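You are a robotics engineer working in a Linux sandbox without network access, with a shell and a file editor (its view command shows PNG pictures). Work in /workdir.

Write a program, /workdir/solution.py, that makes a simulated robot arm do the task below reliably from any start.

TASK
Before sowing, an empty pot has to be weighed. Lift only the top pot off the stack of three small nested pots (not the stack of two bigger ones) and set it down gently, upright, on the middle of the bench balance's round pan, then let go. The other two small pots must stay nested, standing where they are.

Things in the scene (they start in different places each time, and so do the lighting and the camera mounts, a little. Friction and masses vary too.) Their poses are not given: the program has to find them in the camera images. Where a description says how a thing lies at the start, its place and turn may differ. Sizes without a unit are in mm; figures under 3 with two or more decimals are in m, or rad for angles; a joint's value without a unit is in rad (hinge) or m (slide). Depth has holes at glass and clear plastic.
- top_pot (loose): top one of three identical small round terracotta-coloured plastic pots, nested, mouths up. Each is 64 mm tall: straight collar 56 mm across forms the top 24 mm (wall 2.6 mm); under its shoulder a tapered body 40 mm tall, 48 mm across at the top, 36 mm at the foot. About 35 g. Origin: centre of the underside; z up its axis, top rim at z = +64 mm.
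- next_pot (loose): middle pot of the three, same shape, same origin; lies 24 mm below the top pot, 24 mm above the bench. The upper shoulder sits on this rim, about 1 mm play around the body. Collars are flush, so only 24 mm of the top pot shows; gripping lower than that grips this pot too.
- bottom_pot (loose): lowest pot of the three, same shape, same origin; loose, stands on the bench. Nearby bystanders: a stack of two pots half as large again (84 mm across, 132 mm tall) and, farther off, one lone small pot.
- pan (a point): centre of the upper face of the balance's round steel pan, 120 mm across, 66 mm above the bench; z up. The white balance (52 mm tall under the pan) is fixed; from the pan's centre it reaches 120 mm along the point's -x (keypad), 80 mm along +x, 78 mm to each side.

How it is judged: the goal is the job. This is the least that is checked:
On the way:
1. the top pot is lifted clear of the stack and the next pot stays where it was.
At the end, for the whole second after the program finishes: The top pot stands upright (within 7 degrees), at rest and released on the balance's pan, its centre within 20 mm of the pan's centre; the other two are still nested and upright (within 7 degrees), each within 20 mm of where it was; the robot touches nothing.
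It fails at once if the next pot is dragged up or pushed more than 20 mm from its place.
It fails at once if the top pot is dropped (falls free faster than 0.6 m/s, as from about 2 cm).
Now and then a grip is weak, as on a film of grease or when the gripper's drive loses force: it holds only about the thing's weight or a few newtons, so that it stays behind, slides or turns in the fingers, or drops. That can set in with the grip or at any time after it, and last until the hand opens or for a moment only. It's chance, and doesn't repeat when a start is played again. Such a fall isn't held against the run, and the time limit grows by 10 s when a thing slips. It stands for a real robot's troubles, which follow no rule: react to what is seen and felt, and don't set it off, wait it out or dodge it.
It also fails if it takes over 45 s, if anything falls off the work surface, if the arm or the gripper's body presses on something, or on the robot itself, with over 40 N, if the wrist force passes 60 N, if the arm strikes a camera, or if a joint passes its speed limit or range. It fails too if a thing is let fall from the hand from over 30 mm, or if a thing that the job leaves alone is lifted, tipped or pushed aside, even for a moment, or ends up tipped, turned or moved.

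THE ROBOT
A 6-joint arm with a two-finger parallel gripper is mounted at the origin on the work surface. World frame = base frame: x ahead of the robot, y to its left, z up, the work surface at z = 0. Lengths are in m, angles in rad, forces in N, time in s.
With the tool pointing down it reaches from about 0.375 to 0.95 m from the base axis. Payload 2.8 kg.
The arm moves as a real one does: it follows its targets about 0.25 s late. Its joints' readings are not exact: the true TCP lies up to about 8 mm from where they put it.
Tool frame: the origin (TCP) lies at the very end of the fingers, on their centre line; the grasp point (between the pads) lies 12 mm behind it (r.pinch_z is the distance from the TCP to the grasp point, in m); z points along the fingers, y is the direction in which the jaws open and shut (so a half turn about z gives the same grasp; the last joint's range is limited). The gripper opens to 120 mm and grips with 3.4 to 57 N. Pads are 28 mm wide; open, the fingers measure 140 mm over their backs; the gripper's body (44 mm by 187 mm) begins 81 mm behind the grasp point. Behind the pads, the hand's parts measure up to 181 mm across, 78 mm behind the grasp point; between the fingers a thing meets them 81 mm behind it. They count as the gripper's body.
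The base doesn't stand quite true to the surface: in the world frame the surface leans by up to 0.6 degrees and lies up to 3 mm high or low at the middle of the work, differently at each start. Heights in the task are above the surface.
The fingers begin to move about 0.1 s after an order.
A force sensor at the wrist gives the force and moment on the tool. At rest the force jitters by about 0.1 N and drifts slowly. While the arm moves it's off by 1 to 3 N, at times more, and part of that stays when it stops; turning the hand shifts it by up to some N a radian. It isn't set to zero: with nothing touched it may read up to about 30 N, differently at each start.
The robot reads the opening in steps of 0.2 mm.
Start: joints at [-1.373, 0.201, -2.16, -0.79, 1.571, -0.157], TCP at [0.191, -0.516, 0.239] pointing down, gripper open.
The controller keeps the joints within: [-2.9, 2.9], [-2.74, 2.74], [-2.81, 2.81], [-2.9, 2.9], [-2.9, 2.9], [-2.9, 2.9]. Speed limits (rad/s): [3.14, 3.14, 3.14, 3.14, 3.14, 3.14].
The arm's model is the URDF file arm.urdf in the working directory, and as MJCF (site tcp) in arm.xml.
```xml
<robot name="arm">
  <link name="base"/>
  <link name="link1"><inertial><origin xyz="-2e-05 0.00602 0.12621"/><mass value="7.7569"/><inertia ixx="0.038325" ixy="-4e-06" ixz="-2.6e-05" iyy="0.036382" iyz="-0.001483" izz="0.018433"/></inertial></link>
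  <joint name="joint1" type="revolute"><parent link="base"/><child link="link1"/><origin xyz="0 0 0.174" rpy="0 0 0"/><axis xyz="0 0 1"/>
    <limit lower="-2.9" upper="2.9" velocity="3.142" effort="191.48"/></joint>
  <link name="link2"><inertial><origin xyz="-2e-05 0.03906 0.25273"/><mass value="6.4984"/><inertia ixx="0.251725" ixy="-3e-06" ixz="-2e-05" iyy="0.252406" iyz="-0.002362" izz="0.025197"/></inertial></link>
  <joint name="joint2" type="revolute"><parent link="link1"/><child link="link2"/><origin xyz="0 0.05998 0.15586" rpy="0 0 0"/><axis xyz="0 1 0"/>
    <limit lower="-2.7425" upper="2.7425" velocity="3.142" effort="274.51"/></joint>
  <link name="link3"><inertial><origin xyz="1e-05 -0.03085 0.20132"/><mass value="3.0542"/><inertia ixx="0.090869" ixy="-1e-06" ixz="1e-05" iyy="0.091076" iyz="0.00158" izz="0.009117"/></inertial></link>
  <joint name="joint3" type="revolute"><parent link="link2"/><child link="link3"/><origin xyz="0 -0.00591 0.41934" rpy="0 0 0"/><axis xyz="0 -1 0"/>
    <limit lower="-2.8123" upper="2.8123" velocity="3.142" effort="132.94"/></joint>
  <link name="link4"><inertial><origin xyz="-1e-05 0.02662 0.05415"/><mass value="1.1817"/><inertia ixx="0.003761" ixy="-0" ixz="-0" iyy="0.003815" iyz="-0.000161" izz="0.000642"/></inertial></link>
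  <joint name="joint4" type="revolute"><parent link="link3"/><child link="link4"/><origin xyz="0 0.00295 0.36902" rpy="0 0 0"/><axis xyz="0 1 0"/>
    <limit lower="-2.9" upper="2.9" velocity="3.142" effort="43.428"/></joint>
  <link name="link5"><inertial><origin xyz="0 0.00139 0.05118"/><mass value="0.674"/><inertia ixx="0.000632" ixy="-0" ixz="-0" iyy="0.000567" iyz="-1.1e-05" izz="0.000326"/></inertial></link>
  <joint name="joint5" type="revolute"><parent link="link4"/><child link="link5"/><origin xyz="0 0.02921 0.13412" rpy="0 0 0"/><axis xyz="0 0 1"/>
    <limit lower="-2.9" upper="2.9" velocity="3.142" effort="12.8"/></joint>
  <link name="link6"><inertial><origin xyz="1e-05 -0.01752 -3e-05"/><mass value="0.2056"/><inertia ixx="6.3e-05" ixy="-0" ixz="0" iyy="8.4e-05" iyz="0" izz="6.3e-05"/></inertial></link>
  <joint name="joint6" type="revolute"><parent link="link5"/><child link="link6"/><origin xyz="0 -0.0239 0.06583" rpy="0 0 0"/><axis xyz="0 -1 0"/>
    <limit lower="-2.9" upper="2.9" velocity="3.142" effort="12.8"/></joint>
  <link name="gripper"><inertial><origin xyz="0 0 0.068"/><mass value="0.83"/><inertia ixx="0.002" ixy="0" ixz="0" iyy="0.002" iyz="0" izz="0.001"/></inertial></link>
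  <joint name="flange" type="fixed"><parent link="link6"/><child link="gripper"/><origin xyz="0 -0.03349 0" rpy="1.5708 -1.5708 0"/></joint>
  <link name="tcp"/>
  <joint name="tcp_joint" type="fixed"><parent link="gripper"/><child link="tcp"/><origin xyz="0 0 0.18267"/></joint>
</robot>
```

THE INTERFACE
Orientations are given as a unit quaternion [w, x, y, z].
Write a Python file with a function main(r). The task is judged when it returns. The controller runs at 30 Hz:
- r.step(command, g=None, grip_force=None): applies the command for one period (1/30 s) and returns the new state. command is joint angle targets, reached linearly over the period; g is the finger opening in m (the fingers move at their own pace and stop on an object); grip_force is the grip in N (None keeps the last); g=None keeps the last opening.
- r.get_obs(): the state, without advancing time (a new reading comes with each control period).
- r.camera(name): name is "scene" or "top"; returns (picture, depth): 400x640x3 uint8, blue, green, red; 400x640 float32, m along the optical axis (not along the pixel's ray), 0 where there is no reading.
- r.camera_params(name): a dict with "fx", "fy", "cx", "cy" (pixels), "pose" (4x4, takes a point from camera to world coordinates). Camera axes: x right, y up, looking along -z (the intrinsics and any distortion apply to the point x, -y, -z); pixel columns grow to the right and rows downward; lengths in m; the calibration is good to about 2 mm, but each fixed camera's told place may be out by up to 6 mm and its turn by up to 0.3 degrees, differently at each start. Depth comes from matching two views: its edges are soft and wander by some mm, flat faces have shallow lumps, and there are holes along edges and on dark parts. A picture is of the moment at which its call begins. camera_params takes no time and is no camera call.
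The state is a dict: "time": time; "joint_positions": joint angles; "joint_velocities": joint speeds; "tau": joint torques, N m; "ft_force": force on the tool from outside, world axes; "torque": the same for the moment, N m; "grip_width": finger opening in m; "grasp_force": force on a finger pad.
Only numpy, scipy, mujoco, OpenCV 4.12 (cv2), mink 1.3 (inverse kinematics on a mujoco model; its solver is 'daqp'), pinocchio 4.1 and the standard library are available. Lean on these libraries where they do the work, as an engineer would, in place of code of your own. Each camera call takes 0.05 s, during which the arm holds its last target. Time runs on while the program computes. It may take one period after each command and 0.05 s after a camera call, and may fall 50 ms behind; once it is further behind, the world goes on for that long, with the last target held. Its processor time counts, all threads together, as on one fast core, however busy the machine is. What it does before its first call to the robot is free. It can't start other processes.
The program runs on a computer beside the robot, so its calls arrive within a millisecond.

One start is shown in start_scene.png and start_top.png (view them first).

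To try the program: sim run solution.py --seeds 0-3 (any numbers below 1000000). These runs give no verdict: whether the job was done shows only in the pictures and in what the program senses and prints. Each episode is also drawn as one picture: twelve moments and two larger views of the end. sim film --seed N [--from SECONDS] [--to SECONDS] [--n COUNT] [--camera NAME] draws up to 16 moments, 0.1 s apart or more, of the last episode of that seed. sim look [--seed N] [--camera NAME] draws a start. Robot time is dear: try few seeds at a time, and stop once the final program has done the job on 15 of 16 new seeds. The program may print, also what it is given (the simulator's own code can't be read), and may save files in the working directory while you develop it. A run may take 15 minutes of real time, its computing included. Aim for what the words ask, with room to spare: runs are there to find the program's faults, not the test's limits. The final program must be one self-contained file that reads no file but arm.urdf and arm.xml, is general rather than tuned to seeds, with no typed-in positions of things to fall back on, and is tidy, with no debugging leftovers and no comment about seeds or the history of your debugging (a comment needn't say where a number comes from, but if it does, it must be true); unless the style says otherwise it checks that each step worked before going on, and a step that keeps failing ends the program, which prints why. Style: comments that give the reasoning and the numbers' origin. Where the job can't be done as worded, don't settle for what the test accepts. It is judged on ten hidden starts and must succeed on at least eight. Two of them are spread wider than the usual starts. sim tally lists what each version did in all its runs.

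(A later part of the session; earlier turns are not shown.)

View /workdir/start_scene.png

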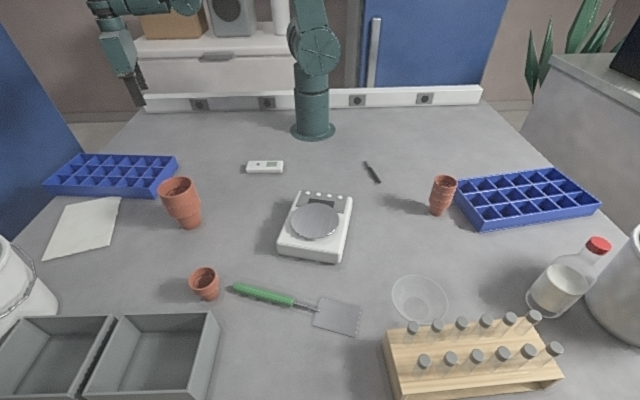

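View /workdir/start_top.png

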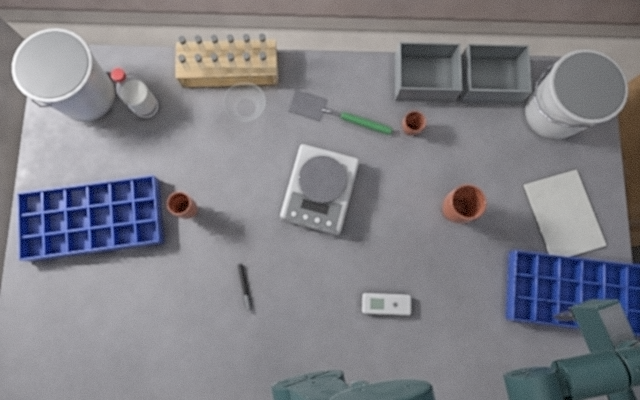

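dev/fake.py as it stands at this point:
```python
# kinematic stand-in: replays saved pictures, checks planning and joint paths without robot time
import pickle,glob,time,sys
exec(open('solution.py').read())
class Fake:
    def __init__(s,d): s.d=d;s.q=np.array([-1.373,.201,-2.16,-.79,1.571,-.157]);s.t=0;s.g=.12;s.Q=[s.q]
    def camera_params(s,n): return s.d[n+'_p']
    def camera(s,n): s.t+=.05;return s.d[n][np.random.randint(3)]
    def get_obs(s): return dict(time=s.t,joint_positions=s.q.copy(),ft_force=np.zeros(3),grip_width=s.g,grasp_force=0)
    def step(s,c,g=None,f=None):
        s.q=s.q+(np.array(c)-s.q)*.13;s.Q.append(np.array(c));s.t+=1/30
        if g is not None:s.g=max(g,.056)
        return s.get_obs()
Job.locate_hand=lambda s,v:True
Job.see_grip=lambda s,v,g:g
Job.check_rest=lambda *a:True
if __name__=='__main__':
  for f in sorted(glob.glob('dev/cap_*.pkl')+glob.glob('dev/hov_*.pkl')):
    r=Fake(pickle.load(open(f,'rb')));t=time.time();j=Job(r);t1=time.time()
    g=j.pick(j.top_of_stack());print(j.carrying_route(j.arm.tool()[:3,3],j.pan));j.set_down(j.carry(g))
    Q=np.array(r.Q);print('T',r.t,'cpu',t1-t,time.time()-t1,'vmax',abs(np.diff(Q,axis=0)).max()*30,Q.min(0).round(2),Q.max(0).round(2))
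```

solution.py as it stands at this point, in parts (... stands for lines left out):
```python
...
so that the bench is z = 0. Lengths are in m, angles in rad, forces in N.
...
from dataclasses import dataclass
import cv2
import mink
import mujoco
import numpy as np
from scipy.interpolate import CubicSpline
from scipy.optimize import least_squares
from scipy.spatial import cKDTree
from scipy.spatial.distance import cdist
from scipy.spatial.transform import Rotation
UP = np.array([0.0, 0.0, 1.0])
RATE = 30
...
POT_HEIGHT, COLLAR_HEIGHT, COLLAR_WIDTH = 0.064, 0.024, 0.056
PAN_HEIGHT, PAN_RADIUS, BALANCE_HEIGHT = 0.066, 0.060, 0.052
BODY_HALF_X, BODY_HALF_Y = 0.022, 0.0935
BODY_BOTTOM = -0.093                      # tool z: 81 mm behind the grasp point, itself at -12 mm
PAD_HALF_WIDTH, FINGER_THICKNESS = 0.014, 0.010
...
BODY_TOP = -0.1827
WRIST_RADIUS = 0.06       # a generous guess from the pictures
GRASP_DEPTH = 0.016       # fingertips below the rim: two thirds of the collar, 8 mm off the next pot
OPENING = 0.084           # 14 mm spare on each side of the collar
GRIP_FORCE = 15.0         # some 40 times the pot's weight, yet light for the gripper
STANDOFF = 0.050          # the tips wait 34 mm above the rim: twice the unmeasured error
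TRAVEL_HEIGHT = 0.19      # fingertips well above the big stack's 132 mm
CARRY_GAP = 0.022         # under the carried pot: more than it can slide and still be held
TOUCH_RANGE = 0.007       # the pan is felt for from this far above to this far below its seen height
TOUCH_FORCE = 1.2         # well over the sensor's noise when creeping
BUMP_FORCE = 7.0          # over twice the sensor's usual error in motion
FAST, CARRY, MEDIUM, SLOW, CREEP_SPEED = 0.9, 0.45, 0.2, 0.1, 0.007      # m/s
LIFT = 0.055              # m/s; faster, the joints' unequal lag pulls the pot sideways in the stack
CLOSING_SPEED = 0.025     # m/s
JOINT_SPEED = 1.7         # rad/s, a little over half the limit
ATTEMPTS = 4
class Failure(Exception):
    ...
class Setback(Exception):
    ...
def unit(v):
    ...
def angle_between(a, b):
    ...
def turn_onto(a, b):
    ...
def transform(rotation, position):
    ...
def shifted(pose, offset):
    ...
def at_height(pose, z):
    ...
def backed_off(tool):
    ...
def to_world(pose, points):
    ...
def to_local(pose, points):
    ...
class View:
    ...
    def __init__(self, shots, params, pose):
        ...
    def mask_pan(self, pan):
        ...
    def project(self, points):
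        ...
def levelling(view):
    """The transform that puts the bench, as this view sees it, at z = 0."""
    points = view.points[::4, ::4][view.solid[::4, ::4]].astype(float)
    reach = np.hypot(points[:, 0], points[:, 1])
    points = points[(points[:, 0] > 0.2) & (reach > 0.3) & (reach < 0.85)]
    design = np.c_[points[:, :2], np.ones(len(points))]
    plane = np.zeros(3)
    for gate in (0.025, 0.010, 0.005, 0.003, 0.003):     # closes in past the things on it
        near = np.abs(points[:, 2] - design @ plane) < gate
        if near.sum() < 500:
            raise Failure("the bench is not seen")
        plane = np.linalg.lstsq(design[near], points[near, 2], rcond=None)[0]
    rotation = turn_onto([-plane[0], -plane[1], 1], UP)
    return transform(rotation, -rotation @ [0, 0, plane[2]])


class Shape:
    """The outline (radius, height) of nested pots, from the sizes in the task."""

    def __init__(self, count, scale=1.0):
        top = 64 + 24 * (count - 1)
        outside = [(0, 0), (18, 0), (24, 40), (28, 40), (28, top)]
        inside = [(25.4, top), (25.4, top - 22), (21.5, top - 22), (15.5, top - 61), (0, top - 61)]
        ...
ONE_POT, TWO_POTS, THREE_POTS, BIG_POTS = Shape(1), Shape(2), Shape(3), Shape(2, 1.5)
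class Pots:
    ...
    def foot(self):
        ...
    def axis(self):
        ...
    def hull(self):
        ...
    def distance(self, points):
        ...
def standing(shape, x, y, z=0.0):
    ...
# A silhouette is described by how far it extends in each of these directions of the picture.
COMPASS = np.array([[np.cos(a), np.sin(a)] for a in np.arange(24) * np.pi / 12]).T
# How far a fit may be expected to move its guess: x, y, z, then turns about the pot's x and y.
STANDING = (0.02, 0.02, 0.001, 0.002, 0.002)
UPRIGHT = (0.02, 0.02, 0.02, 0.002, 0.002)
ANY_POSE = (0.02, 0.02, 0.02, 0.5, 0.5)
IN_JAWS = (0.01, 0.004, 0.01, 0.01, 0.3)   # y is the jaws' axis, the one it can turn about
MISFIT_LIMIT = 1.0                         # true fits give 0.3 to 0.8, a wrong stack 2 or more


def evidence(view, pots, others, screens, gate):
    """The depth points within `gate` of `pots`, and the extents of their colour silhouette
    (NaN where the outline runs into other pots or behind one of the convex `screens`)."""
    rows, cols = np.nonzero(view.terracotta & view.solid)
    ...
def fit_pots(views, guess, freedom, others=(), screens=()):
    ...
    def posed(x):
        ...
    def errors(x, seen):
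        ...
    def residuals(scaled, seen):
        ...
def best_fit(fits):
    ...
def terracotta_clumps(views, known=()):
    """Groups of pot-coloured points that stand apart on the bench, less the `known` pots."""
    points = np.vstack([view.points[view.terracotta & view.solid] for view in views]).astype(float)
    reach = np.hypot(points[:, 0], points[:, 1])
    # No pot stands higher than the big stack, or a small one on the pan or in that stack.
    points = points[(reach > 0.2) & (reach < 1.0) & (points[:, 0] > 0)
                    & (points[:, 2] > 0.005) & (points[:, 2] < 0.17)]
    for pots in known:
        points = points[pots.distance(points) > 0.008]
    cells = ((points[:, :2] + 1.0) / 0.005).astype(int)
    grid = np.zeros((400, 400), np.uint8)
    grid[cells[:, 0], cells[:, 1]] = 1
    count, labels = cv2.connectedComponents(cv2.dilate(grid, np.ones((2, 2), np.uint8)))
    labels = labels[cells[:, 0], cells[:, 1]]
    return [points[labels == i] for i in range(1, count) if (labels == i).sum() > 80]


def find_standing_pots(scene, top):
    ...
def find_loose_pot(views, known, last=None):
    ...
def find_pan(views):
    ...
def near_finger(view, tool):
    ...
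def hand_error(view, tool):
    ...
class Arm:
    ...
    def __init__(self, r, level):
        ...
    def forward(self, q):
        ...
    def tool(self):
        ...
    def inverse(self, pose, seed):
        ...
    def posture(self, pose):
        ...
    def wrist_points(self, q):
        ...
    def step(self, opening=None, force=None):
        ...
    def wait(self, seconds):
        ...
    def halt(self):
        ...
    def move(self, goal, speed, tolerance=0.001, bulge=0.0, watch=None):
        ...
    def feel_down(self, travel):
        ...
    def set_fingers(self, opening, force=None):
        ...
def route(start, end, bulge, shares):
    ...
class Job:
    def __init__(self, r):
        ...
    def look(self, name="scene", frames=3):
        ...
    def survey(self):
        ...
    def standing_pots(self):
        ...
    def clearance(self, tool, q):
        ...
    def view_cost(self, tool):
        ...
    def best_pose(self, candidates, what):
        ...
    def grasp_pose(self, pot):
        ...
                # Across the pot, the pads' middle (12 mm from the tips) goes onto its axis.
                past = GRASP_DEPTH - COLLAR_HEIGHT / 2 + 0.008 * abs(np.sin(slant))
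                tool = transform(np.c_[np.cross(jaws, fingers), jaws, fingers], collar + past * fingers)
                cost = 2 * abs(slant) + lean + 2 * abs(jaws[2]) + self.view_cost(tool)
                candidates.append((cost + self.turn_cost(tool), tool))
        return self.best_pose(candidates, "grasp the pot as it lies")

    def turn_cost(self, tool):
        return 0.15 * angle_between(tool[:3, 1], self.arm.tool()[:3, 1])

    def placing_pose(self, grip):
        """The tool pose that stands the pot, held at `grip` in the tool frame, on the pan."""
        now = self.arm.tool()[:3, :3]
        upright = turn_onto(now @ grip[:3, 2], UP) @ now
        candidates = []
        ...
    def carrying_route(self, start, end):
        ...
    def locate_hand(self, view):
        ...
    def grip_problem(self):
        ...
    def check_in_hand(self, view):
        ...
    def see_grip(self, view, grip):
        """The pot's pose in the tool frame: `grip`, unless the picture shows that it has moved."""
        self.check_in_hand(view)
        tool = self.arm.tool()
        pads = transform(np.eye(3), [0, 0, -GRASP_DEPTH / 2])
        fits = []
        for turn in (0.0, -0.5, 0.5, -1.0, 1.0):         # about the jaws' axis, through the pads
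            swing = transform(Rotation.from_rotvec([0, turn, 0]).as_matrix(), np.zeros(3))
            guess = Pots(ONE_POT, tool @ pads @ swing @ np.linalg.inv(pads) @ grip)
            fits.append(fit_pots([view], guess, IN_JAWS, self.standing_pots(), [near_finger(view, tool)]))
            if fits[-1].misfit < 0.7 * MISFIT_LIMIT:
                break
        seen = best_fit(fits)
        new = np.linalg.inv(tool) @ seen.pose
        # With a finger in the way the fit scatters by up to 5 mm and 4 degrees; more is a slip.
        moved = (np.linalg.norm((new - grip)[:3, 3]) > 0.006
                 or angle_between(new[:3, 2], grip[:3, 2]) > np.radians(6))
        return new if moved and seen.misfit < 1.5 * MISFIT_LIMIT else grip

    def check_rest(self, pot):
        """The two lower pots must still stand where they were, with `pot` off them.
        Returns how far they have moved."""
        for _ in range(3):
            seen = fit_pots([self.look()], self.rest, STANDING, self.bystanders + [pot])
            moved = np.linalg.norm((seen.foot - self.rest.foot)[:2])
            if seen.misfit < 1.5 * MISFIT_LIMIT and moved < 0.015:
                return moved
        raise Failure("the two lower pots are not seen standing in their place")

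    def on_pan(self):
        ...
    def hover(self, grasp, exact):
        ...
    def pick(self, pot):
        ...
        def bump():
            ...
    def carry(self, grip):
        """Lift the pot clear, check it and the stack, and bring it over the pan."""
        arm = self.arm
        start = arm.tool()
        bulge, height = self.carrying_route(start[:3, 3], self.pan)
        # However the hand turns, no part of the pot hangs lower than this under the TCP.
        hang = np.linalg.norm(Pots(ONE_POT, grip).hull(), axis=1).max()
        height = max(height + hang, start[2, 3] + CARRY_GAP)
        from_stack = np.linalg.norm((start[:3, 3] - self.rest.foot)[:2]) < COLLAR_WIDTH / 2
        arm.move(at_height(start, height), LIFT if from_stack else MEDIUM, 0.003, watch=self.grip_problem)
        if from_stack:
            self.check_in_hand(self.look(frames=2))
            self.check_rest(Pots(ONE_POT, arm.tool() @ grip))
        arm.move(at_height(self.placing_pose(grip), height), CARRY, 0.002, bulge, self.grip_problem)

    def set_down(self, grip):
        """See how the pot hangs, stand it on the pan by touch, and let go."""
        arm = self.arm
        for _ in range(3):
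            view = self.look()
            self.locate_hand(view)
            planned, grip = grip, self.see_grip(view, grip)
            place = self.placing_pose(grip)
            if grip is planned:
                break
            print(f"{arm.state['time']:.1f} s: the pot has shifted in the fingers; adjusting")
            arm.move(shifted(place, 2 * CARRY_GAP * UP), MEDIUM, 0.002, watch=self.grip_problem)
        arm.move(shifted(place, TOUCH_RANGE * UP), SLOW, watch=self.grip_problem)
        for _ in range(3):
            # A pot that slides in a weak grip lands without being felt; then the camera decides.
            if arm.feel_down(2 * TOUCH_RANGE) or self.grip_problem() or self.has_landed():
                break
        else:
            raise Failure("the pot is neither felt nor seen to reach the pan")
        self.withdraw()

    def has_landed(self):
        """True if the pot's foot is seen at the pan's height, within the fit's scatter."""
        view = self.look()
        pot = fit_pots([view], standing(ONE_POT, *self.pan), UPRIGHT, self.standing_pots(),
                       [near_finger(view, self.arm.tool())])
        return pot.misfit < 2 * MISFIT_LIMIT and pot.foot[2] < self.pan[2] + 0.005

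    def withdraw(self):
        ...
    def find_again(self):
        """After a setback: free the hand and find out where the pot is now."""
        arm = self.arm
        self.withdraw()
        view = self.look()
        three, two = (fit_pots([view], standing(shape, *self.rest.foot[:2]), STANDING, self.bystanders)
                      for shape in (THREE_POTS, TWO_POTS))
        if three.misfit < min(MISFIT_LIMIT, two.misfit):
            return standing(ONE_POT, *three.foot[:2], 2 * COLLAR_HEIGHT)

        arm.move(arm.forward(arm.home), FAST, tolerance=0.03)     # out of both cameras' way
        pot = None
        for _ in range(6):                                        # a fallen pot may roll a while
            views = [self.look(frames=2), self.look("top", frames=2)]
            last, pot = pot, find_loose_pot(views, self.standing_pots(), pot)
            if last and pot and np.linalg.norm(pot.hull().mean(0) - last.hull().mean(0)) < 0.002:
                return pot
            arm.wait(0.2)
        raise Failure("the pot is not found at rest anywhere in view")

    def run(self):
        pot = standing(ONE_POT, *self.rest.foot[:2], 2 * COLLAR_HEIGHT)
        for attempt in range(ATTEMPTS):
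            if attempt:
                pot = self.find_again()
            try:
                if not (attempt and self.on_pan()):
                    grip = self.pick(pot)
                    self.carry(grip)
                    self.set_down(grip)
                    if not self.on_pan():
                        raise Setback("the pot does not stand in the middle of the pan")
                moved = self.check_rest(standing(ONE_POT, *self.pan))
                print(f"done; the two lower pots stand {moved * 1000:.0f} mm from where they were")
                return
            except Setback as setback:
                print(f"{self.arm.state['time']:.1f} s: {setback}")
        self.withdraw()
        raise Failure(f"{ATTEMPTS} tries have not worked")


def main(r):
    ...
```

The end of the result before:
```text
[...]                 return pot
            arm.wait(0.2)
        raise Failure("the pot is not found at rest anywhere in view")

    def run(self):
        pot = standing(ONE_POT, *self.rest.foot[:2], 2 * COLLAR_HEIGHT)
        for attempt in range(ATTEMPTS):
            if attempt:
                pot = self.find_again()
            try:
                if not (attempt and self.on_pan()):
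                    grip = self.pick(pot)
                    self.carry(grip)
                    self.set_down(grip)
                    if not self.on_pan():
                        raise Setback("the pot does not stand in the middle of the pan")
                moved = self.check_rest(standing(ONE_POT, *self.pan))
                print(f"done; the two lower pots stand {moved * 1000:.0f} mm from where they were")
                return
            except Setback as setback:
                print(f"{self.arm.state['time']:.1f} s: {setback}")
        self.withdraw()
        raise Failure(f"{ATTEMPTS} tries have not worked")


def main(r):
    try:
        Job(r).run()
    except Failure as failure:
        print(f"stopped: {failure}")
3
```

```bash
cd /workdir; python3 - <<'E'
s=open('solution.py').read()
def rep(a,b):
    global s
    assert s.count(a)==1,(a,s.count(a)); s=s.replace(a,b)
rep("def check_rest(self, pot):","def check_rest(self, pot, held):")
rep("""            seen = fit_pots([self.look()], self.rest, STANDING, self.bystanders + [pot])
""","""            view = self.look()
            if held:                     # a pot that has dropped back is a setback, no worse
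                self.check_in_hand(view)
            seen = fit_pots([view], self.rest, STANDING, self.bystanders + [pot])
""")
rep("""                return moved
""","""                return moved
            self.arm.wait(0.3)
""")
rep("""            self.check_in_hand(self.look(frames=2))
            self.check_rest(Pots(ONE_POT, arm.tool() @ grip))""","""            self.check_rest(Pots(ONE_POT, arm.tool() @ grip), held=True)""")
rep("self.check_rest(standing(ONE_POT, *self.pan))","self.check_rest(standing(ONE_POT, *self.pan), held=False)")
rep("for _ in range(6):                                        #","for _ in range(12):                                       #")
rep('''"""The outline (radius, height) of nested pots, from the sizes in the task."""''','''"""The outline (radius, height) of nested pots, from the task's sizes in mm. Shoulder and
    floor are assumed to be about as thick as the wall."""''')
rep("# No pot stands higher than the big stack, or a small one on the pan or in that stack.","# The big stack is 132 mm tall, a pot on the pan 130 mm; red things well above that are no pots.")
rep("a wrong stack 2 or more","a wrong stack about 2")
rep('''        arm.move(at_height(start, height), LIFT if from_stack else MEDIUM, 0.003, watch=self.grip_problem)
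''','''        speed = LIFT if from_stack else MEDIUM
        arm.move(at_height(start, height), speed, tolerance=0.003, watch=self.grip_problem)
''')
rep('''        arm.move(at_height(self.placing_pose(grip), height), CARRY, 0.002, bulge, self.grip_problem)
''','''        over_pan = at_height(self.placing_pose(grip), height)
        arm.move(over_pan, CARRY, tolerance=0.002, bulge=bulge, watch=self.grip_problem)
''')
rep('''            arm.move(shifted(place, 2 * CARRY_GAP * UP), MEDIUM, 0.002, watch=self.grip_problem)''','''            over_pan = shifted(place, 2 * CARRY_GAP * UP)
            arm.move(over_pan, MEDIUM, tolerance=0.002, watch=self.grip_problem)''')
rep("        fits = []\n        for turn","        screens = [near_finger(view, tool)]\n        fits = []\n        for turn")
rep("self.standing_pots(), [near_finger(view, tool)]))","self.standing_pots(), screens))")
rep("    def turn_cost(self, tool):\n",'    def turn_cost(self, tool):\n        """A mild wish to turn the hand little, which also picks between the two half turns."""\n')
open('solution.py','w').write(s)
E
cat > dev/rare.py <<'E'

_c=Job.carry;_f=[1];_l=Job.locate_hand;_g=[1];_s=Job.set_down;_h=Job.has_landed
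def _carry(s,grip):
    if _f: _f.pop();s.arm.set_fingers(.064)
    _c(s,grip)
def _loc(s,v):
    ok=_l(s,v)
    if _g: _g.pop();print('TEST hand unseen');return False
    return ok
def _set(s,grip):
    global TOUCH_FORCE
    TOUCH_FORCE=99;s.arm.step(0,3.4);_s(s,grip)
def _has(s):
    x=_h(s);print('TEST landed',x);return x
Job.carry=_carry;Job.locate_hand=_loc;Job.set_down=_set;Job.has_landed=_has
E
cat solution.py dev/rare.py > dev/s2.py; sim run dev/s2.py --seeds 13-14; sed -n 332,480p solution.py
```

```text
seed 13: ran (29.42 s, 0.45 s of it while the program computed)
  peaks (forces smoothed over 0.04 s; joint_speed as a share of its limit): {'wrist_N': 8.79, 'joint_speed': 0.48}
  printed:
    stack at [0.553 0.211], pan at [ 0.562 -0.268]
    TEST hand unseen
    11.8 s: no pot is seen between the fingers
    TEST landed True
    the pot stands 2 mm from the pan's centre
    done; the two lower pots stand 2 mm from where they were
seed 14: ran (28.47 s, 0.13 s of it while the program computed)
  peaks (forces smoothed over 0.04 s; joint_speed as a share of its limit): {'wrist_N': 8.05, 'joint_speed': 0.5}
  printed:
    stack at [0.495 0.114], pan at [ 0.563 -0.298]
    TEST hand unseen
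    11.2 s: no pot is seen between the fingers
    TEST landed True
    the pot stands 1 mm from the pan's centre
    done; the two lower pots stand 0 mm from where they were
seed 13 drawn, picture: /workdir/pics/film_32_13.png
seed 14 drawn, picture: /workdir/pics/film_32_14.png
2 run
def find_loose_pot(views, known, last=None):
    """The one small pot that is none of the `known` ones, in whatever pose; or None."""
    best = fit_pots(views, last, ANY_POSE, known) if last else None
    if best is None or best.misfit > MISFIT_LIMIT:
        # Mouth up, mouth down, or on its side, where the taper raises the mouth by 14 degrees.
        axes = [UP, -UP] + [unit(np.array([np.cos(a), np.sin(a), 0.25])) for a in np.arange(6) * np.pi / 3]
        fits = []
        for clump in sorted(terracotta_clumps(views, known), key=len)[-2:]:
            middle = np.percentile(clump, [3, 97], axis=0).mean(0)
            for axis in axes:
                guess = Pots(ONE_POT, transform(turn_onto(UP, axis), middle - axis * POT_HEIGHT / 2))
                fits.append(fit_pots(views, guess, ANY_POSE, known))
        best = best_fit(fits)
    if best is None or best.misfit > 1.5 * MISFIT_LIMIT:
        return None
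    if angle_between(best.axis, UP) < np.radians(7):      # within the fit's scatter of upright
        return fit_pots(views, standing(ONE_POT, *best.foot), UPRIGHT, known)
    return best


def find_pan(views):
    """The centre of the pan: a 120 mm disc at its height, with the balance's lower top around."""
    cell = 0.002
    x, y = np.meshgrid(np.arange(0.2, 0.95, cell), np.arange(-0.7, 0.7, cell), indexing="ij")
    plane = np.dstack([x, y, np.full_like(x, PAN_HEIGHT)])
    radius = np.hypot(*np.mgrid[-38:39, -38:39]) * cell      # the balance reaches 78 mm at least
    disc = (radius < PAN_RADIUS).astype(np.float32)
    ring = ((radius >= PAN_RADIUS) & (radius < 0.076)).astype(np.float32)
    score = 0
    for view in views:
        pixels = view.project(plane).astype(np.float32)
        height = cv2.remap(view.points[..., 2] * view.solid, pixels, None, cv2.INTER_NEAREST)
        half_step = (PAN_HEIGHT - BALANCE_HEIGHT) / 2
        on_pan = (np.abs(height - PAN_HEIGHT) < half_step).astype(np.float32)
        on_balance = (np.abs(height - BALANCE_HEIGHT) < half_step).astype(np.float32)
        score += (cv2.filter2D(on_pan, -1, disc - ring) + cv2.filter2D(on_balance, -1, ring))
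    score /= len(views) * (disc.sum() + ring.sum())
    if score.max() < 0.6:
        raise Failure("the balance's pan is not found")
    return plane[score > score.max() - 0.02].mean(0)


def near_finger(view, tool):
    """The corners of the finger that stands between the camera and a held pot."""
    side = np.sign(to_local(tool, view.pose[:3, 3])[1])
    corners = [(x, side * (COLLAR_WIDTH / 2 + y), z) for x in (-PAD_HALF_WIDTH, PAD_HALF_WIDTH)
               for y in (0, FINGER_THICKNESS) for z in (BODY_BOTTOM, 0)]
    return to_world(tool, np.array(corners))


def hand_error(view, tool):
    """Where the gripper's body is seen, less where `tool` puts it; and along how many axes.

    Each face of the body that the camera sees gives the error along one tool axis."""
    points = to_local(tool, view.points[view.solid])
    low = np.array([-BODY_HALF_X, -BODY_HALF_Y, BODY_TOP])
    high = np.array([BODY_HALF_X, BODY_HALF_Y, BODY_BOTTOM - 0.010])   # short of the finger slides
    points = points[((points > low - 0.03) & (points < high + 0.03)).all(1)]
    sight = unit(to_local(tool, view.pose[:3, 3]) - (low + high) / 2)
    error = np.zeros(3)
    for gate in (0.020, 0.010, 0.005, 0.004):
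        measured = 0
        for axis in range(3):
            # Skip faces seen at under 12 degrees, and the one the fingers stand on.
            if abs(sight[axis]) < 0.2 or (axis == 2 and sight[axis] > 0):
                continue
            local = points - error
            gap = local[:, axis] - (high if sight[axis] > 0 else low)[axis]
            inside = np.delete((local > low + 0.007) & (local < high - 0.007), axis, 1).all(1)
            face = inside & (np.abs(gap) < gate)
            if axis == 2:
                face &= np.abs(local[:, 1]) > 0.04                     # beside the wrist
            if face.sum() >= 25:
                error[axis] += np.median(gap[face])
                measured += 1
    return tool[:3, :3] @ error, measured


# ---------------------------------------------------------------- moving

class Arm:
    """Moves the tool between poses of the bench frame."""

    def __init__(self, r, level):
        self.r = r
        self.level = level
        self.model = mujoco.MjModel.from_xml_path("arm.xml")
        self.config = mink.Configuration(self.model)
        self.task = mink.FrameTask("tcp", "site", position_cost=1.0, orientation_cost=0.3)
        self.state = r.get_obs()
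        self.home = np.array(self.state["joint_positions"])
        self.command = self.home.copy()
        self.error = np.zeros(3)          # the hand as seen, less the hand by its joint readings

    def forward(self, q):
        self.config.update(q)
        pose = self.level @ self.config.get_transform_frame_to_world("tcp", "site").as_matrix()
        pose[:3, 3] += self.error
        return pose

    def tool(self):
        return self.forward(self.state["joint_positions"])

    def inverse(self, pose, seed):
        """Joint angles for `pose` near `seed`, or None."""
        target = np.linalg.inv(self.level) @ shifted(pose, -self.error)
        self.task.set_target(mink.SE3.from_matrix(target))
        self.config.update(seed)
        for _ in range(25):
            if np.abs(self.task.compute_error(self.config)).max() < 5e-5:
                return self.config.q
            step = mink.solve_ik(self.config, [self.task], 1.0, "daqp", damping=1e-6)
            # Short steps keep the solution on the seed's elbow branch.
            self.config.integrate_inplace(step / max(1.0, np.abs(step).max() / 0.3), 1.0)
        return None

    def posture(self, pose):
        """Elbow-up joint angles for `pose`, well off the limits and the arm's own base, or None."""
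        seed = self.home.copy()
        seed[0] = np.arctan2(pose[1, 3], pose[0, 3])
        seed[5] = 0.0
        facing = self.forward(seed)[:3, :3].T @ pose[:3, 1]
        seed[5] = np.clip(np.arctan2(-facing[0], facing[1]), -2.5, 2.5)
        q = self.inverse(pose, seed)
        if q is None or (np.abs(q) > self.model.jnt_range[:, 1] - 0.12).any():
            return None
        # At the stated least reach, 0.375 m, the fourth joint is 0.175 m from the base's axis.
        wrist = self.config.data.body("link4").xpos
        return q if np.hypot(wrist[0], wrist[1]) > 0.17 and wrist[:2] @ pose[:2, 3] > 0 else None

    def wrist_points(self, q):
        self.config.update(q)
        points = [self.config.data.body(name).xpos for name in ("link4", "link5", "link6")]
        return to_world(self.level, np.array(points))

    def step(self, opening=None, force=None):
        self.state = self.r.step(self.command, opening, force)

    def wait(self, seconds):
        for _ in range(round(seconds * RATE)):
            self.step()

    def halt(self):
        """Stop where the arm is, dropping the 0.25 s of motion that it still owes."""
        self.command = np.array(self.state["joint_positions"])
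        self.step()

    def move(self, goal, speed, tolerance=0.001, bulge=0.0, watch=None):
        """Go to `goal` along `route`, peaking at `speed`, and let the arm catch up to within
```

```bash
cd /workdir; python3 - <<'E'
s=open('solution.py').read()
a="        axes = [UP, -UP] + [unit(np.array([np.cos(a), np.sin(a), 0.25])) for a in np.arange(6) * np.pi / 3]\n"
s=s.replace(a,"        bearings = np.arange(6) * np.pi / 3\n        axes = [UP, -UP] + [unit(np.array([np.cos(a), np.sin(a), 0.25])) for a in bearings]\n")
s=s.replace("    if score.max() < 0.6:\n","    if score.max() < 0.6:                                    # a perfect match would give 1\n")
open('solution.py','w').write(s)
E
cat > dev/t11.py <<'E'
__name__='x'
src=open('dev/fake.py').read().replace("open('solution.py').read()","open('solution.py').read().replace('    if score.max() <','    print(\"score\",score.max())\\n    if score.max() <')").replace("lambda *a:True","lambda *a,**k:0")
exec(src)
for f in sorted(glob.glob('dev/cap_*.pkl')+glob.glob('dev/hov_*.pkl')): j=Job(Fake(pickle.load(open(f,'rb'))))
rng=np.random.default_rng(0);bad=0;vm=0;tm=0;base=j.obstacles[(abs(j.obstacles[:,1])>.52)|(j.obstacles[:,0]>.76)]
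Job.check_in_hand=lambda *a:None;j.look=lambda *a,**k:None
for i in range(120):
    ys=rng.permutation([-.33,0,.33])+rng.uniform(-.12,.12,3);xs=rng.uniform(.375,.68,3)
    P=np.c_[xs,ys]
    if cdist(P,P)[np.triu_indices(3,1)].min()<.115 or np.linalg.norm(P[:2]-P[2],axis=1).min()<.17: continue
    r=Fake(j.r.d);j.r=r;j.arm=Arm(r,j.arm.level);j.rest=standing(TWO_POTS,*P[0]);j.bystanders=[standing(BIG_POTS,*P[1])];j.pan=np.r_[P[2],.066]
    j.obstacles=np.vstack([base]+[p.hull() for p in j.standing_pots()])
    try:
        g=j.pick(standing(ONE_POT,*P[0],.048));j.carry(g);j.has_landed=lambda:True;j.set_down(g)
        vm=max(vm,abs(np.diff(r.Q,axis=0)).max()*30);tm=max(tm,r.t)
    except Failure as e: bad+=1;print(P.round(3).tolist(),e)
print(bad,vm,tm)
E
OMP_NUM_THREADS=1 python3 dev/t11.py | grep -v "stack at"
```

```text
score 0.87170106
score 0.8761366
score 0.86116654
score 0.86560214
score 0.866711
score 0.8741406
score 0.88112664
score 0.8305611
Traceback (most recent call last):
  File "/workdir/dev/t11.py", line 14, in <module>
    g=j.pick(standing(ONE_POT,*P[0],.048));j.carry(g);j.has_landed=lambda:True;j.set_down(g)
  File "<string>", line 793, in pick
x.Setback: the grip is only 0.0 N
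```

```bash
cd /workdir; sed -i 's/grasp_force=0)/grasp_force=15)/' dev/fake.py; OMP_NUM_THREADS=1 python3 dev/t11.py | grep -v -E "stack at|score"
```

```text
[[0.384, 0.01], [0.413, -0.378], [0.58, 0.311]] there is no room or reach to grasp the pot as it lies
[[0.378, 0.077], [0.486, 0.31], [0.399, -0.251]] there is no room or reach to grasp the pot as it lies
[[0.38, -0.006], [0.552, -0.389], [0.433, 0.227]] there is no room or reach to grasp the pot as it lies
[[0.426, -0.421], [0.621, 0.228], [0.382, 0.008]] there is no room or reach to stand the pot on the pan
[[0.389, 0.012], [0.622, 0.28], [0.652, -0.34]] there is no room or reach to grasp the pot as it lies
5 1.6978024193727437 19.600000000000133
```

```bash
cd /workdir; python3 - <<'E'
s=open('solution.py').read()
s=s.replace("jnt_range[:, 1] - 0.12","jnt_range[:, 1] - 0.06").replace("well off the limits and the arm's own base","clear of the limits and the arm's own base")
open('solution.py','w').write(s)
E
OMP_NUM_THREADS=1 python3 dev/t11.py | grep -v -E "stack at|score"; sim run solution.py --seeds 100-107
```

```text
0 1.697785927025171 19.600000000000133
seed 100: ran (16.67 s, 0.29 s of it while the program computed)
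  peaks (forces smoothed over 0.04 s; joint_speed as a share of its limit): {'wrist_N': 3.17, 'joint_speed': 0.46}
  printed:
    stack at [0.603 0.171], pan at [0.601 0.008]
    the pot stands 1 mm from the pan's centre
    done; the two lower pots stand 2 mm from where they were
seed 101: ran (19.22 s, 0.27 s of it while the program computed)
  peaks (forces smoothed over 0.04 s; joint_speed as a share of its limit): {'wrist_N': 3.05, 'joint_speed': 0.51}
  printed:
    stack at [0.468 0.377], pan at [ 0.574 -0.302]
    the pot stands 2 mm from the pan's centre
    done; the two lower pots stand 2 mm from where they were
seed 102: ran (17.44 s, 0.66 s of it while the program computed)
  peaks (forces smoothed over 0.04 s; joint_speed as a share of its limit): {'wrist_N': 3.32, 'joint_speed': 0.49}
  printed:
    stack at [0.526 0.07 ], pan at [ 0.493 -0.289]
    the pot stands 3 mm from the pan's centre
    done; the two lower pots stand 2 mm from where they were
seed 103: ran (24.16 s, 0.26 s of it while the program computed)
  peaks (forces smoothed over 0.04 s; joint_speed as a share of its limit): {'wrist_N': 3.0, 'joint_speed': 0.5}
  printed:
    stack at [0.467 0.403], pan at [ 0.584 -0.029]
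    7.6 s: the grip is only 3.7 N
    the pot stands 3 mm from the pan's centre
    done; the two lower pots stand 4 mm from where they were
seed 104: ran (16.91 s, 0.29 s of it while the program computed)
  peaks (forces smoothed over 0.04 s; joint_speed as a share of its limit): {'wrist_N': 4.57, 'joint_speed': 0.47}
  printed:
    stack at [ 0.6   -0.381], pan at [0.537 0.018]
    the pot stands 1 mm from the pan's centre
    done; the two lower pots stand 2 mm from where they were
seed 105: ran (16.28 s, 0.3 s of it while the program computed)
  peaks (forces smoothed over 0.04 s; joint_speed as a share of its limit): {'wrist_N': 3.28, 'joint_speed': 0.49}
  printed:
    stack at [0.517 0.035], pan at [0.538 0.277]
    the pot stands 4 mm from the pan's centre
    done; the two lower pots stand 2 mm from where they were
seed 106: ran (17.29 s, 0.28 s of it while the program computed)
  peaks (forces smoothed over 0.04 s; joint_speed as a share of its limit): {'wrist_N': 3.32, 'joint_speed': 0.52}
  printed:
    stack at [0.478 0.28 ], pan at [ 0.592 -0.023]
    the pot stands 2 mm from the pan's centre
    done; the two lower pots stand 2 mm from where they were
seed 107: ran (19.16 s, 0.31 s of it while the program computed)
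  peaks (forces smoothed over 0.04 s; joint_speed as a share of its limit): {'wrist_N': 3.39, 'joint_speed': 0.5}
  printed:
    stack at [0.498 0.327], pan at [ 0.551 -0.296]
    the pot stands 2 mm from the pan's centre
    done; the two lower pots stand 2 mm from where they were
seed 100 drawn, picture: /workdir/pics/film_40_100.png
seed 101 drawn, picture: /workdir/pics/film_40_101.png
seed 102 drawn, picture: /workdir/pics/film_40_102.png
seed 103 drawn, picture: /workdir/pics/film_40_103.png
seed 104 drawn, picture: /workdir/pics/film_40_104.png
seed 105 drawn, picture: /workdir/pics/film_40_105.png
seed 106 drawn, picture: /workdir/pics/film_40_106.png
seed 107 drawn, picture: /workdir/pics/film_40_107.png
8 run
```

```bash
cd /workdir; sim run solution.py --seeds 108-115
```

View /workdir/pics/film_40_100.png

```text
seed 108: ran (24.25 s, 0.42 s of it while the program computed)
  peaks (forces smoothed over 0.04 s; joint_speed as a share of its limit): {'wrist_N': 3.71, 'joint_speed': 0.51}
  printed:
    stack at [0.468 0.206], pan at [ 0.557 -0.284]
    7.0 s: the grip is only 2.1 N
    the pot stands 1 mm from the pan's centre
    done; the two lower pots stand 8 mm from where they were
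seed 109: ran (16.96 s, 0.28 s of it while the program computed)
  peaks (forces smoothed over 0.04 s; joint_speed as a share of its limit): {'wrist_N': 3.33, 'joint_speed': 0.48}
  printed:
    stack at [0.602 0.254], pan at [ 0.56  -0.011]
    the pot stands 1 mm from the pan's centre
    done; the two lower pots stand 2 mm from where they were
seed 110: ran (17.57 s, 0.42 s of it while the program computed)
  peaks (forces smoothed over 0.04 s; joint_speed as a share of its limit): {'wrist_N': 4.95, 'joint_speed': 0.51}
  printed:
    stack at [0.461 0.346], pan at [0.522 0.024]
    the pot stands 2 mm from the pan's centre
    done; the two lower pots stand 2 mm from where they were
seed 111: ran (18.07 s, 0.46 s of it while the program computed)
  peaks (forces smoothed over 0.04 s; joint_speed as a share of its limit): {'wrist_N': 1.59, 'joint_speed': 0.49}
  printed:
    stack at [0.545 0.344], pan at [ 0.572 -0.023]
    the pot stands 2 mm from the pan's centre
    done; the two lower pots stand 4 mm from where they were
seed 112: ran (16.14 s, 0.56 s of it while the program computed)
  peaks (forces smoothed over 0.04 s; joint_speed as a share of its limit): {'wrist_N': 5.24, 'joint_speed': 0.43}
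  printed:
    stack at [ 0.421 -0.216], pan at [ 0.51  -0.003]
    the pot stands 2 mm from the pan's centre
    done; the two lower pots stand 1 mm from where they were
seed 113: ran (17.24 s, 0.26 s of it while the program computed)
  peaks (forces smoothed over 0.04 s; joint_speed as a share of its limit): {'wrist_N': 2.58, 'joint_speed': 0.49}
  printed:
    stack at [0.522 0.055], pan at [ 0.48  -0.316]
    the pot stands 1 mm from the pan's centre
    done; the two lower pots stand 1 mm from where they were
seed 114: ran (16.91 s, 0.53 s of it while the program computed)
  peaks (forces smoothed over 0.04 s; joint_speed as a share of its limit): {'wrist_N': 2.59, 'joint_speed': 0.49}
  printed:
    stack at [0.475 0.011], pan at [0.566 0.272]
    the pot stands 3 mm from the pan's centre
    done; the two lower pots stand 1 mm from where they were
seed 115: ran (16.71 s, 0.26 s of it while the program computed)
  peaks (forces smoothed over 0.04 s; joint_speed as a share of its limit): {'wrist_N': 2.91, 'joint_speed': 0.48}
  printed:
    stack at [0.554 0.036], pan at [ 0.553 -0.292]
    the pot stands 1 mm from the pan's centre
    done; the two lower pots stand 2 mm from where they were
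seed 108 drawn, picture: /workdir/pics/film_48_108.png
seed 109 drawn, picture: /workdir/pics/film_48_109.png
seed 110 drawn, picture: /workdir/pics/film_48_110.png
seed 111 drawn, picture: /workdir/pics/film_48_111.png
seed 112 drawn, picture: /workdir/pics/film_48_112.png
seed 113 drawn, picture: /workdir/pics/film_48_113.png
seed 114 drawn, picture: /workdir/pics/film_48_114.png
seed 115 drawn, picture: /workdir/pics/film_48_115.png
8 run
```

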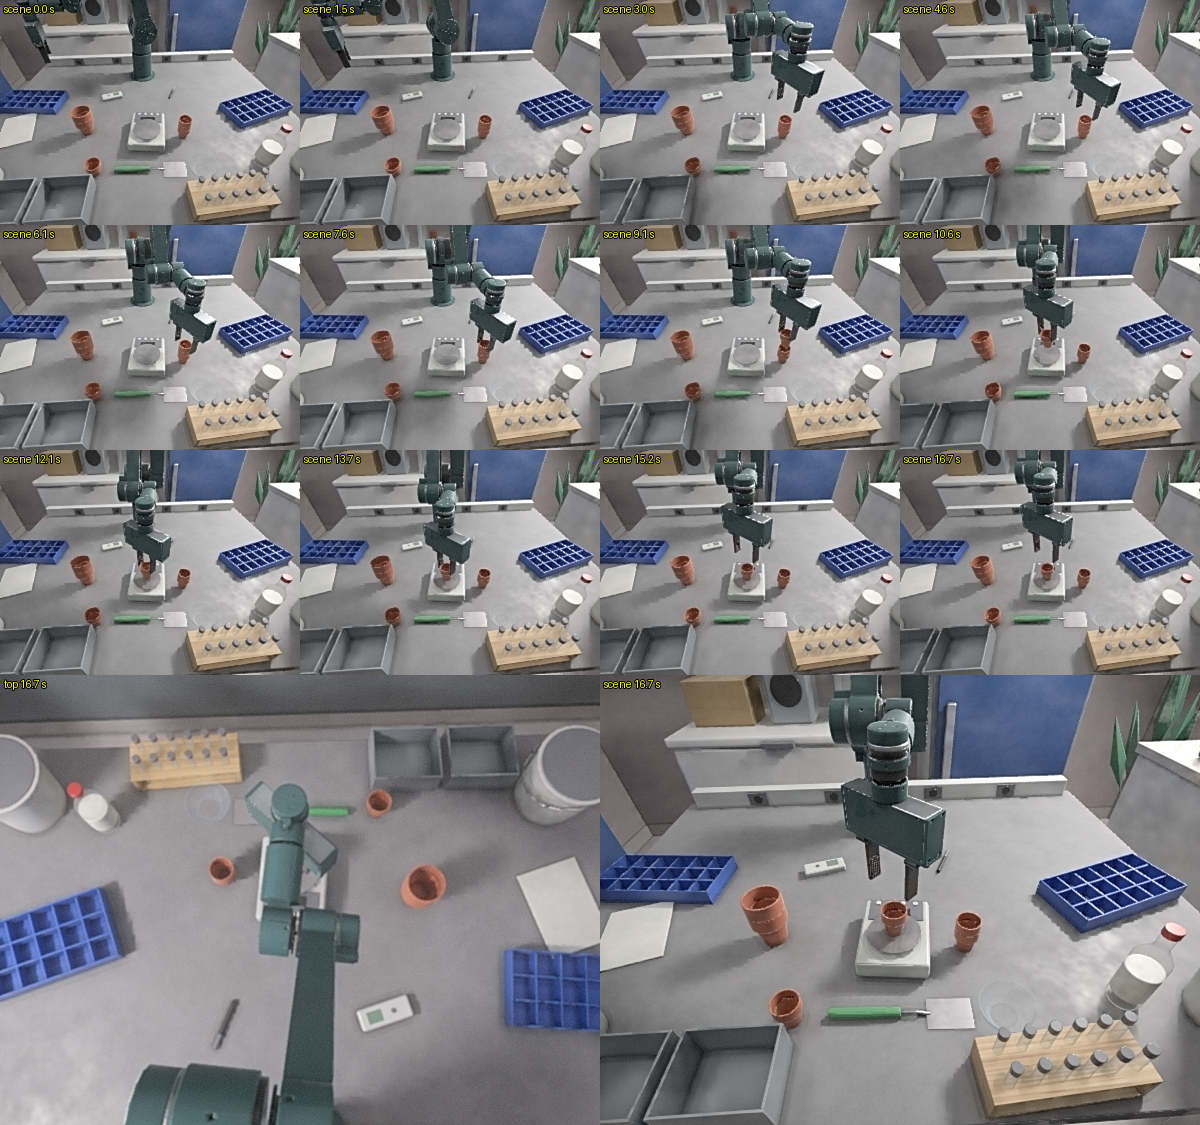

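```bash
cd /workdir; python3 - <<'E'
import cv2,glob,numpy as np
T=[]
for s in range(100,116):
    im=cv2.imread(glob.glob(f'pics/film_*_{s}.png')[0])[830:1030,690:1130].copy();cv2.putText(im,str(s),(4,18),0,.6,(0,255,255),2);T.append(im)
cv2.imwrite('dev/a.png',np.vstack([np.hstack(T[i:i+4]) for i in range(0,16,4)]))
E
sim tally; grep -n -i -E "dbg|seed [0-9]|TEST" solution.py
```

View /workdir/dev/a.png

```text
version 1, dev/cap.py: 6 runs, on seeds 0-5; peak wrist force 1 N, highest fall 0 mm, largest shift of a thing to be left alone 0 mm
version 2, dev/cap2.py: 2 runs, on seeds 6-7; peak wrist force 1 N, highest fall 0 mm, largest shift of a thing to be left alone 0 mm
version 3, dev/cap2.py: 2 runs, on seeds 6-7; peak wrist force 61 N, highest fall 0 mm, largest shift of a thing to be left alone 0 mm
version 4, dev/cap2.py: 2 runs, on seeds 6-7; peak wrist force 2 N, highest fall 0 mm, largest shift of a thing to be left alone 0 mm
version 5, dev/s.py: 3 runs, on seeds 0-2; peak wrist force 4 N, highest fall 0 mm, largest shift of a thing to be left alone 3 mm
version 6, dev/s.py: 4 runs, on seeds 2-5; peak wrist force 4 N, highest fall 0 mm, largest shift of a thing to be left alone 2 mm
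version 7, dev/s.py: 4 runs, on seeds 8-11; peak wrist force 5 N, highest fall 0 mm, largest shift of a thing to be left alone 3 mm
version 8, dev/s2.py: 3 runs, on seeds 9-11; peak wrist force 14 N, highest fall 0 mm, largest shift of a thing to be left alone 0 mm
version 9, dev/s2.py: 4 runs, on seeds 9-12; peak wrist force 4 N, highest fall 1 mm, largest shift of a thing to be left alone 6 mm
version 10, dev/s2.py: 2 runs, on seeds 13-14; peak wrist force 9 N, highest fall 0 mm, largest shift of a thing to be left alone 2 mm
version 11, solution.py as it stands: 16 runs, on seeds 100-115; peak wrist force 5 N, highest fall 0 mm, largest shift of a thing to be left alone 8 mm
247:        extents[[cv2.pointPolygonTest(polygon, tuple(p), True) > -3 for p in extremes]] = np.nan
```

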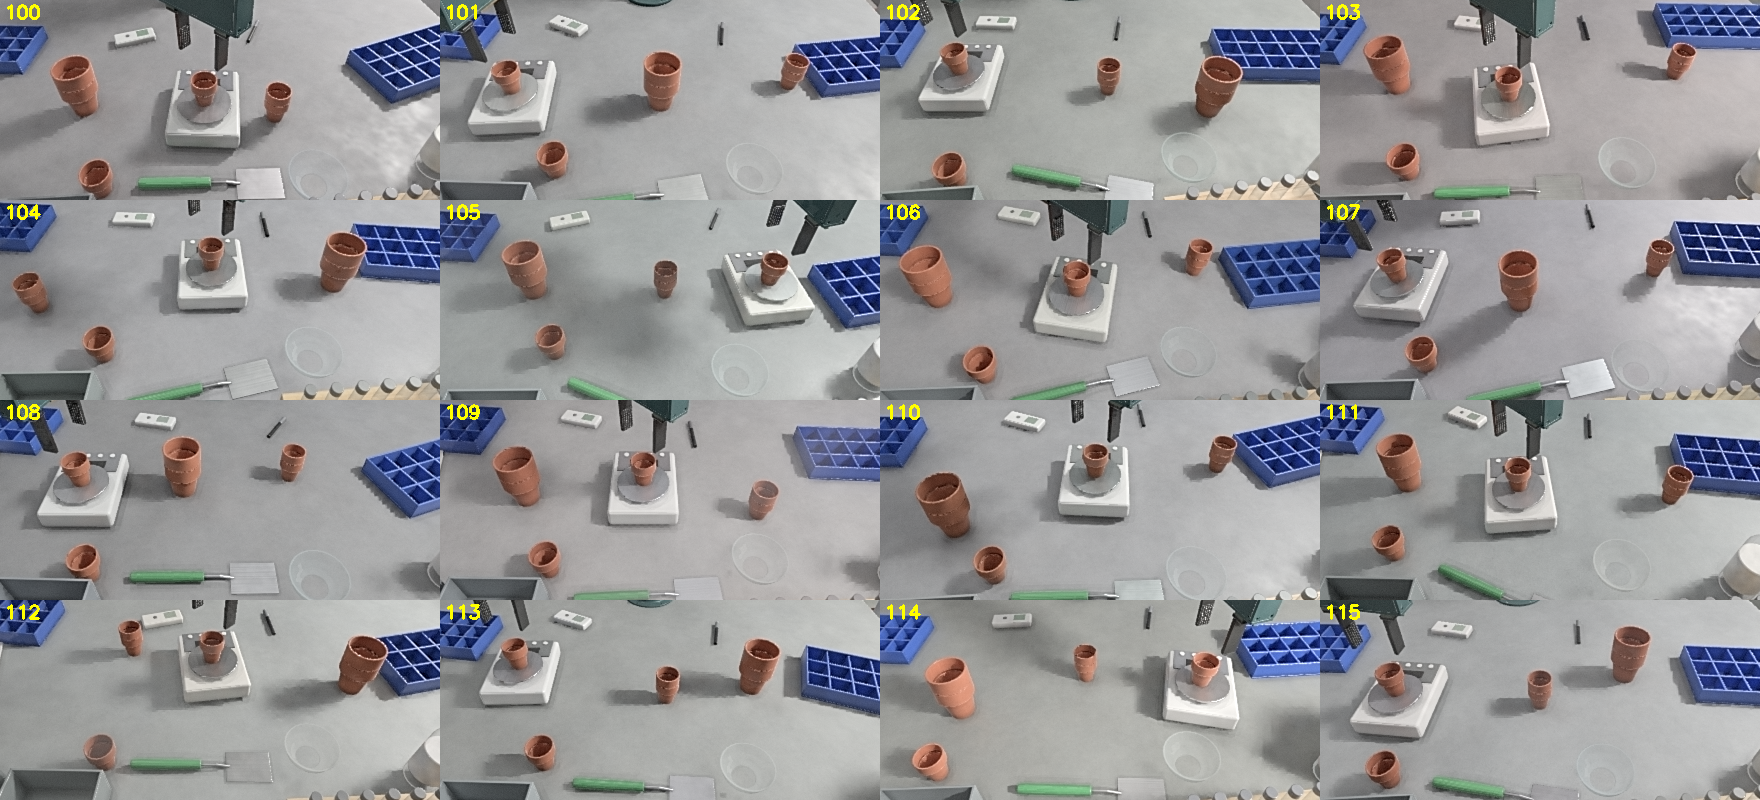

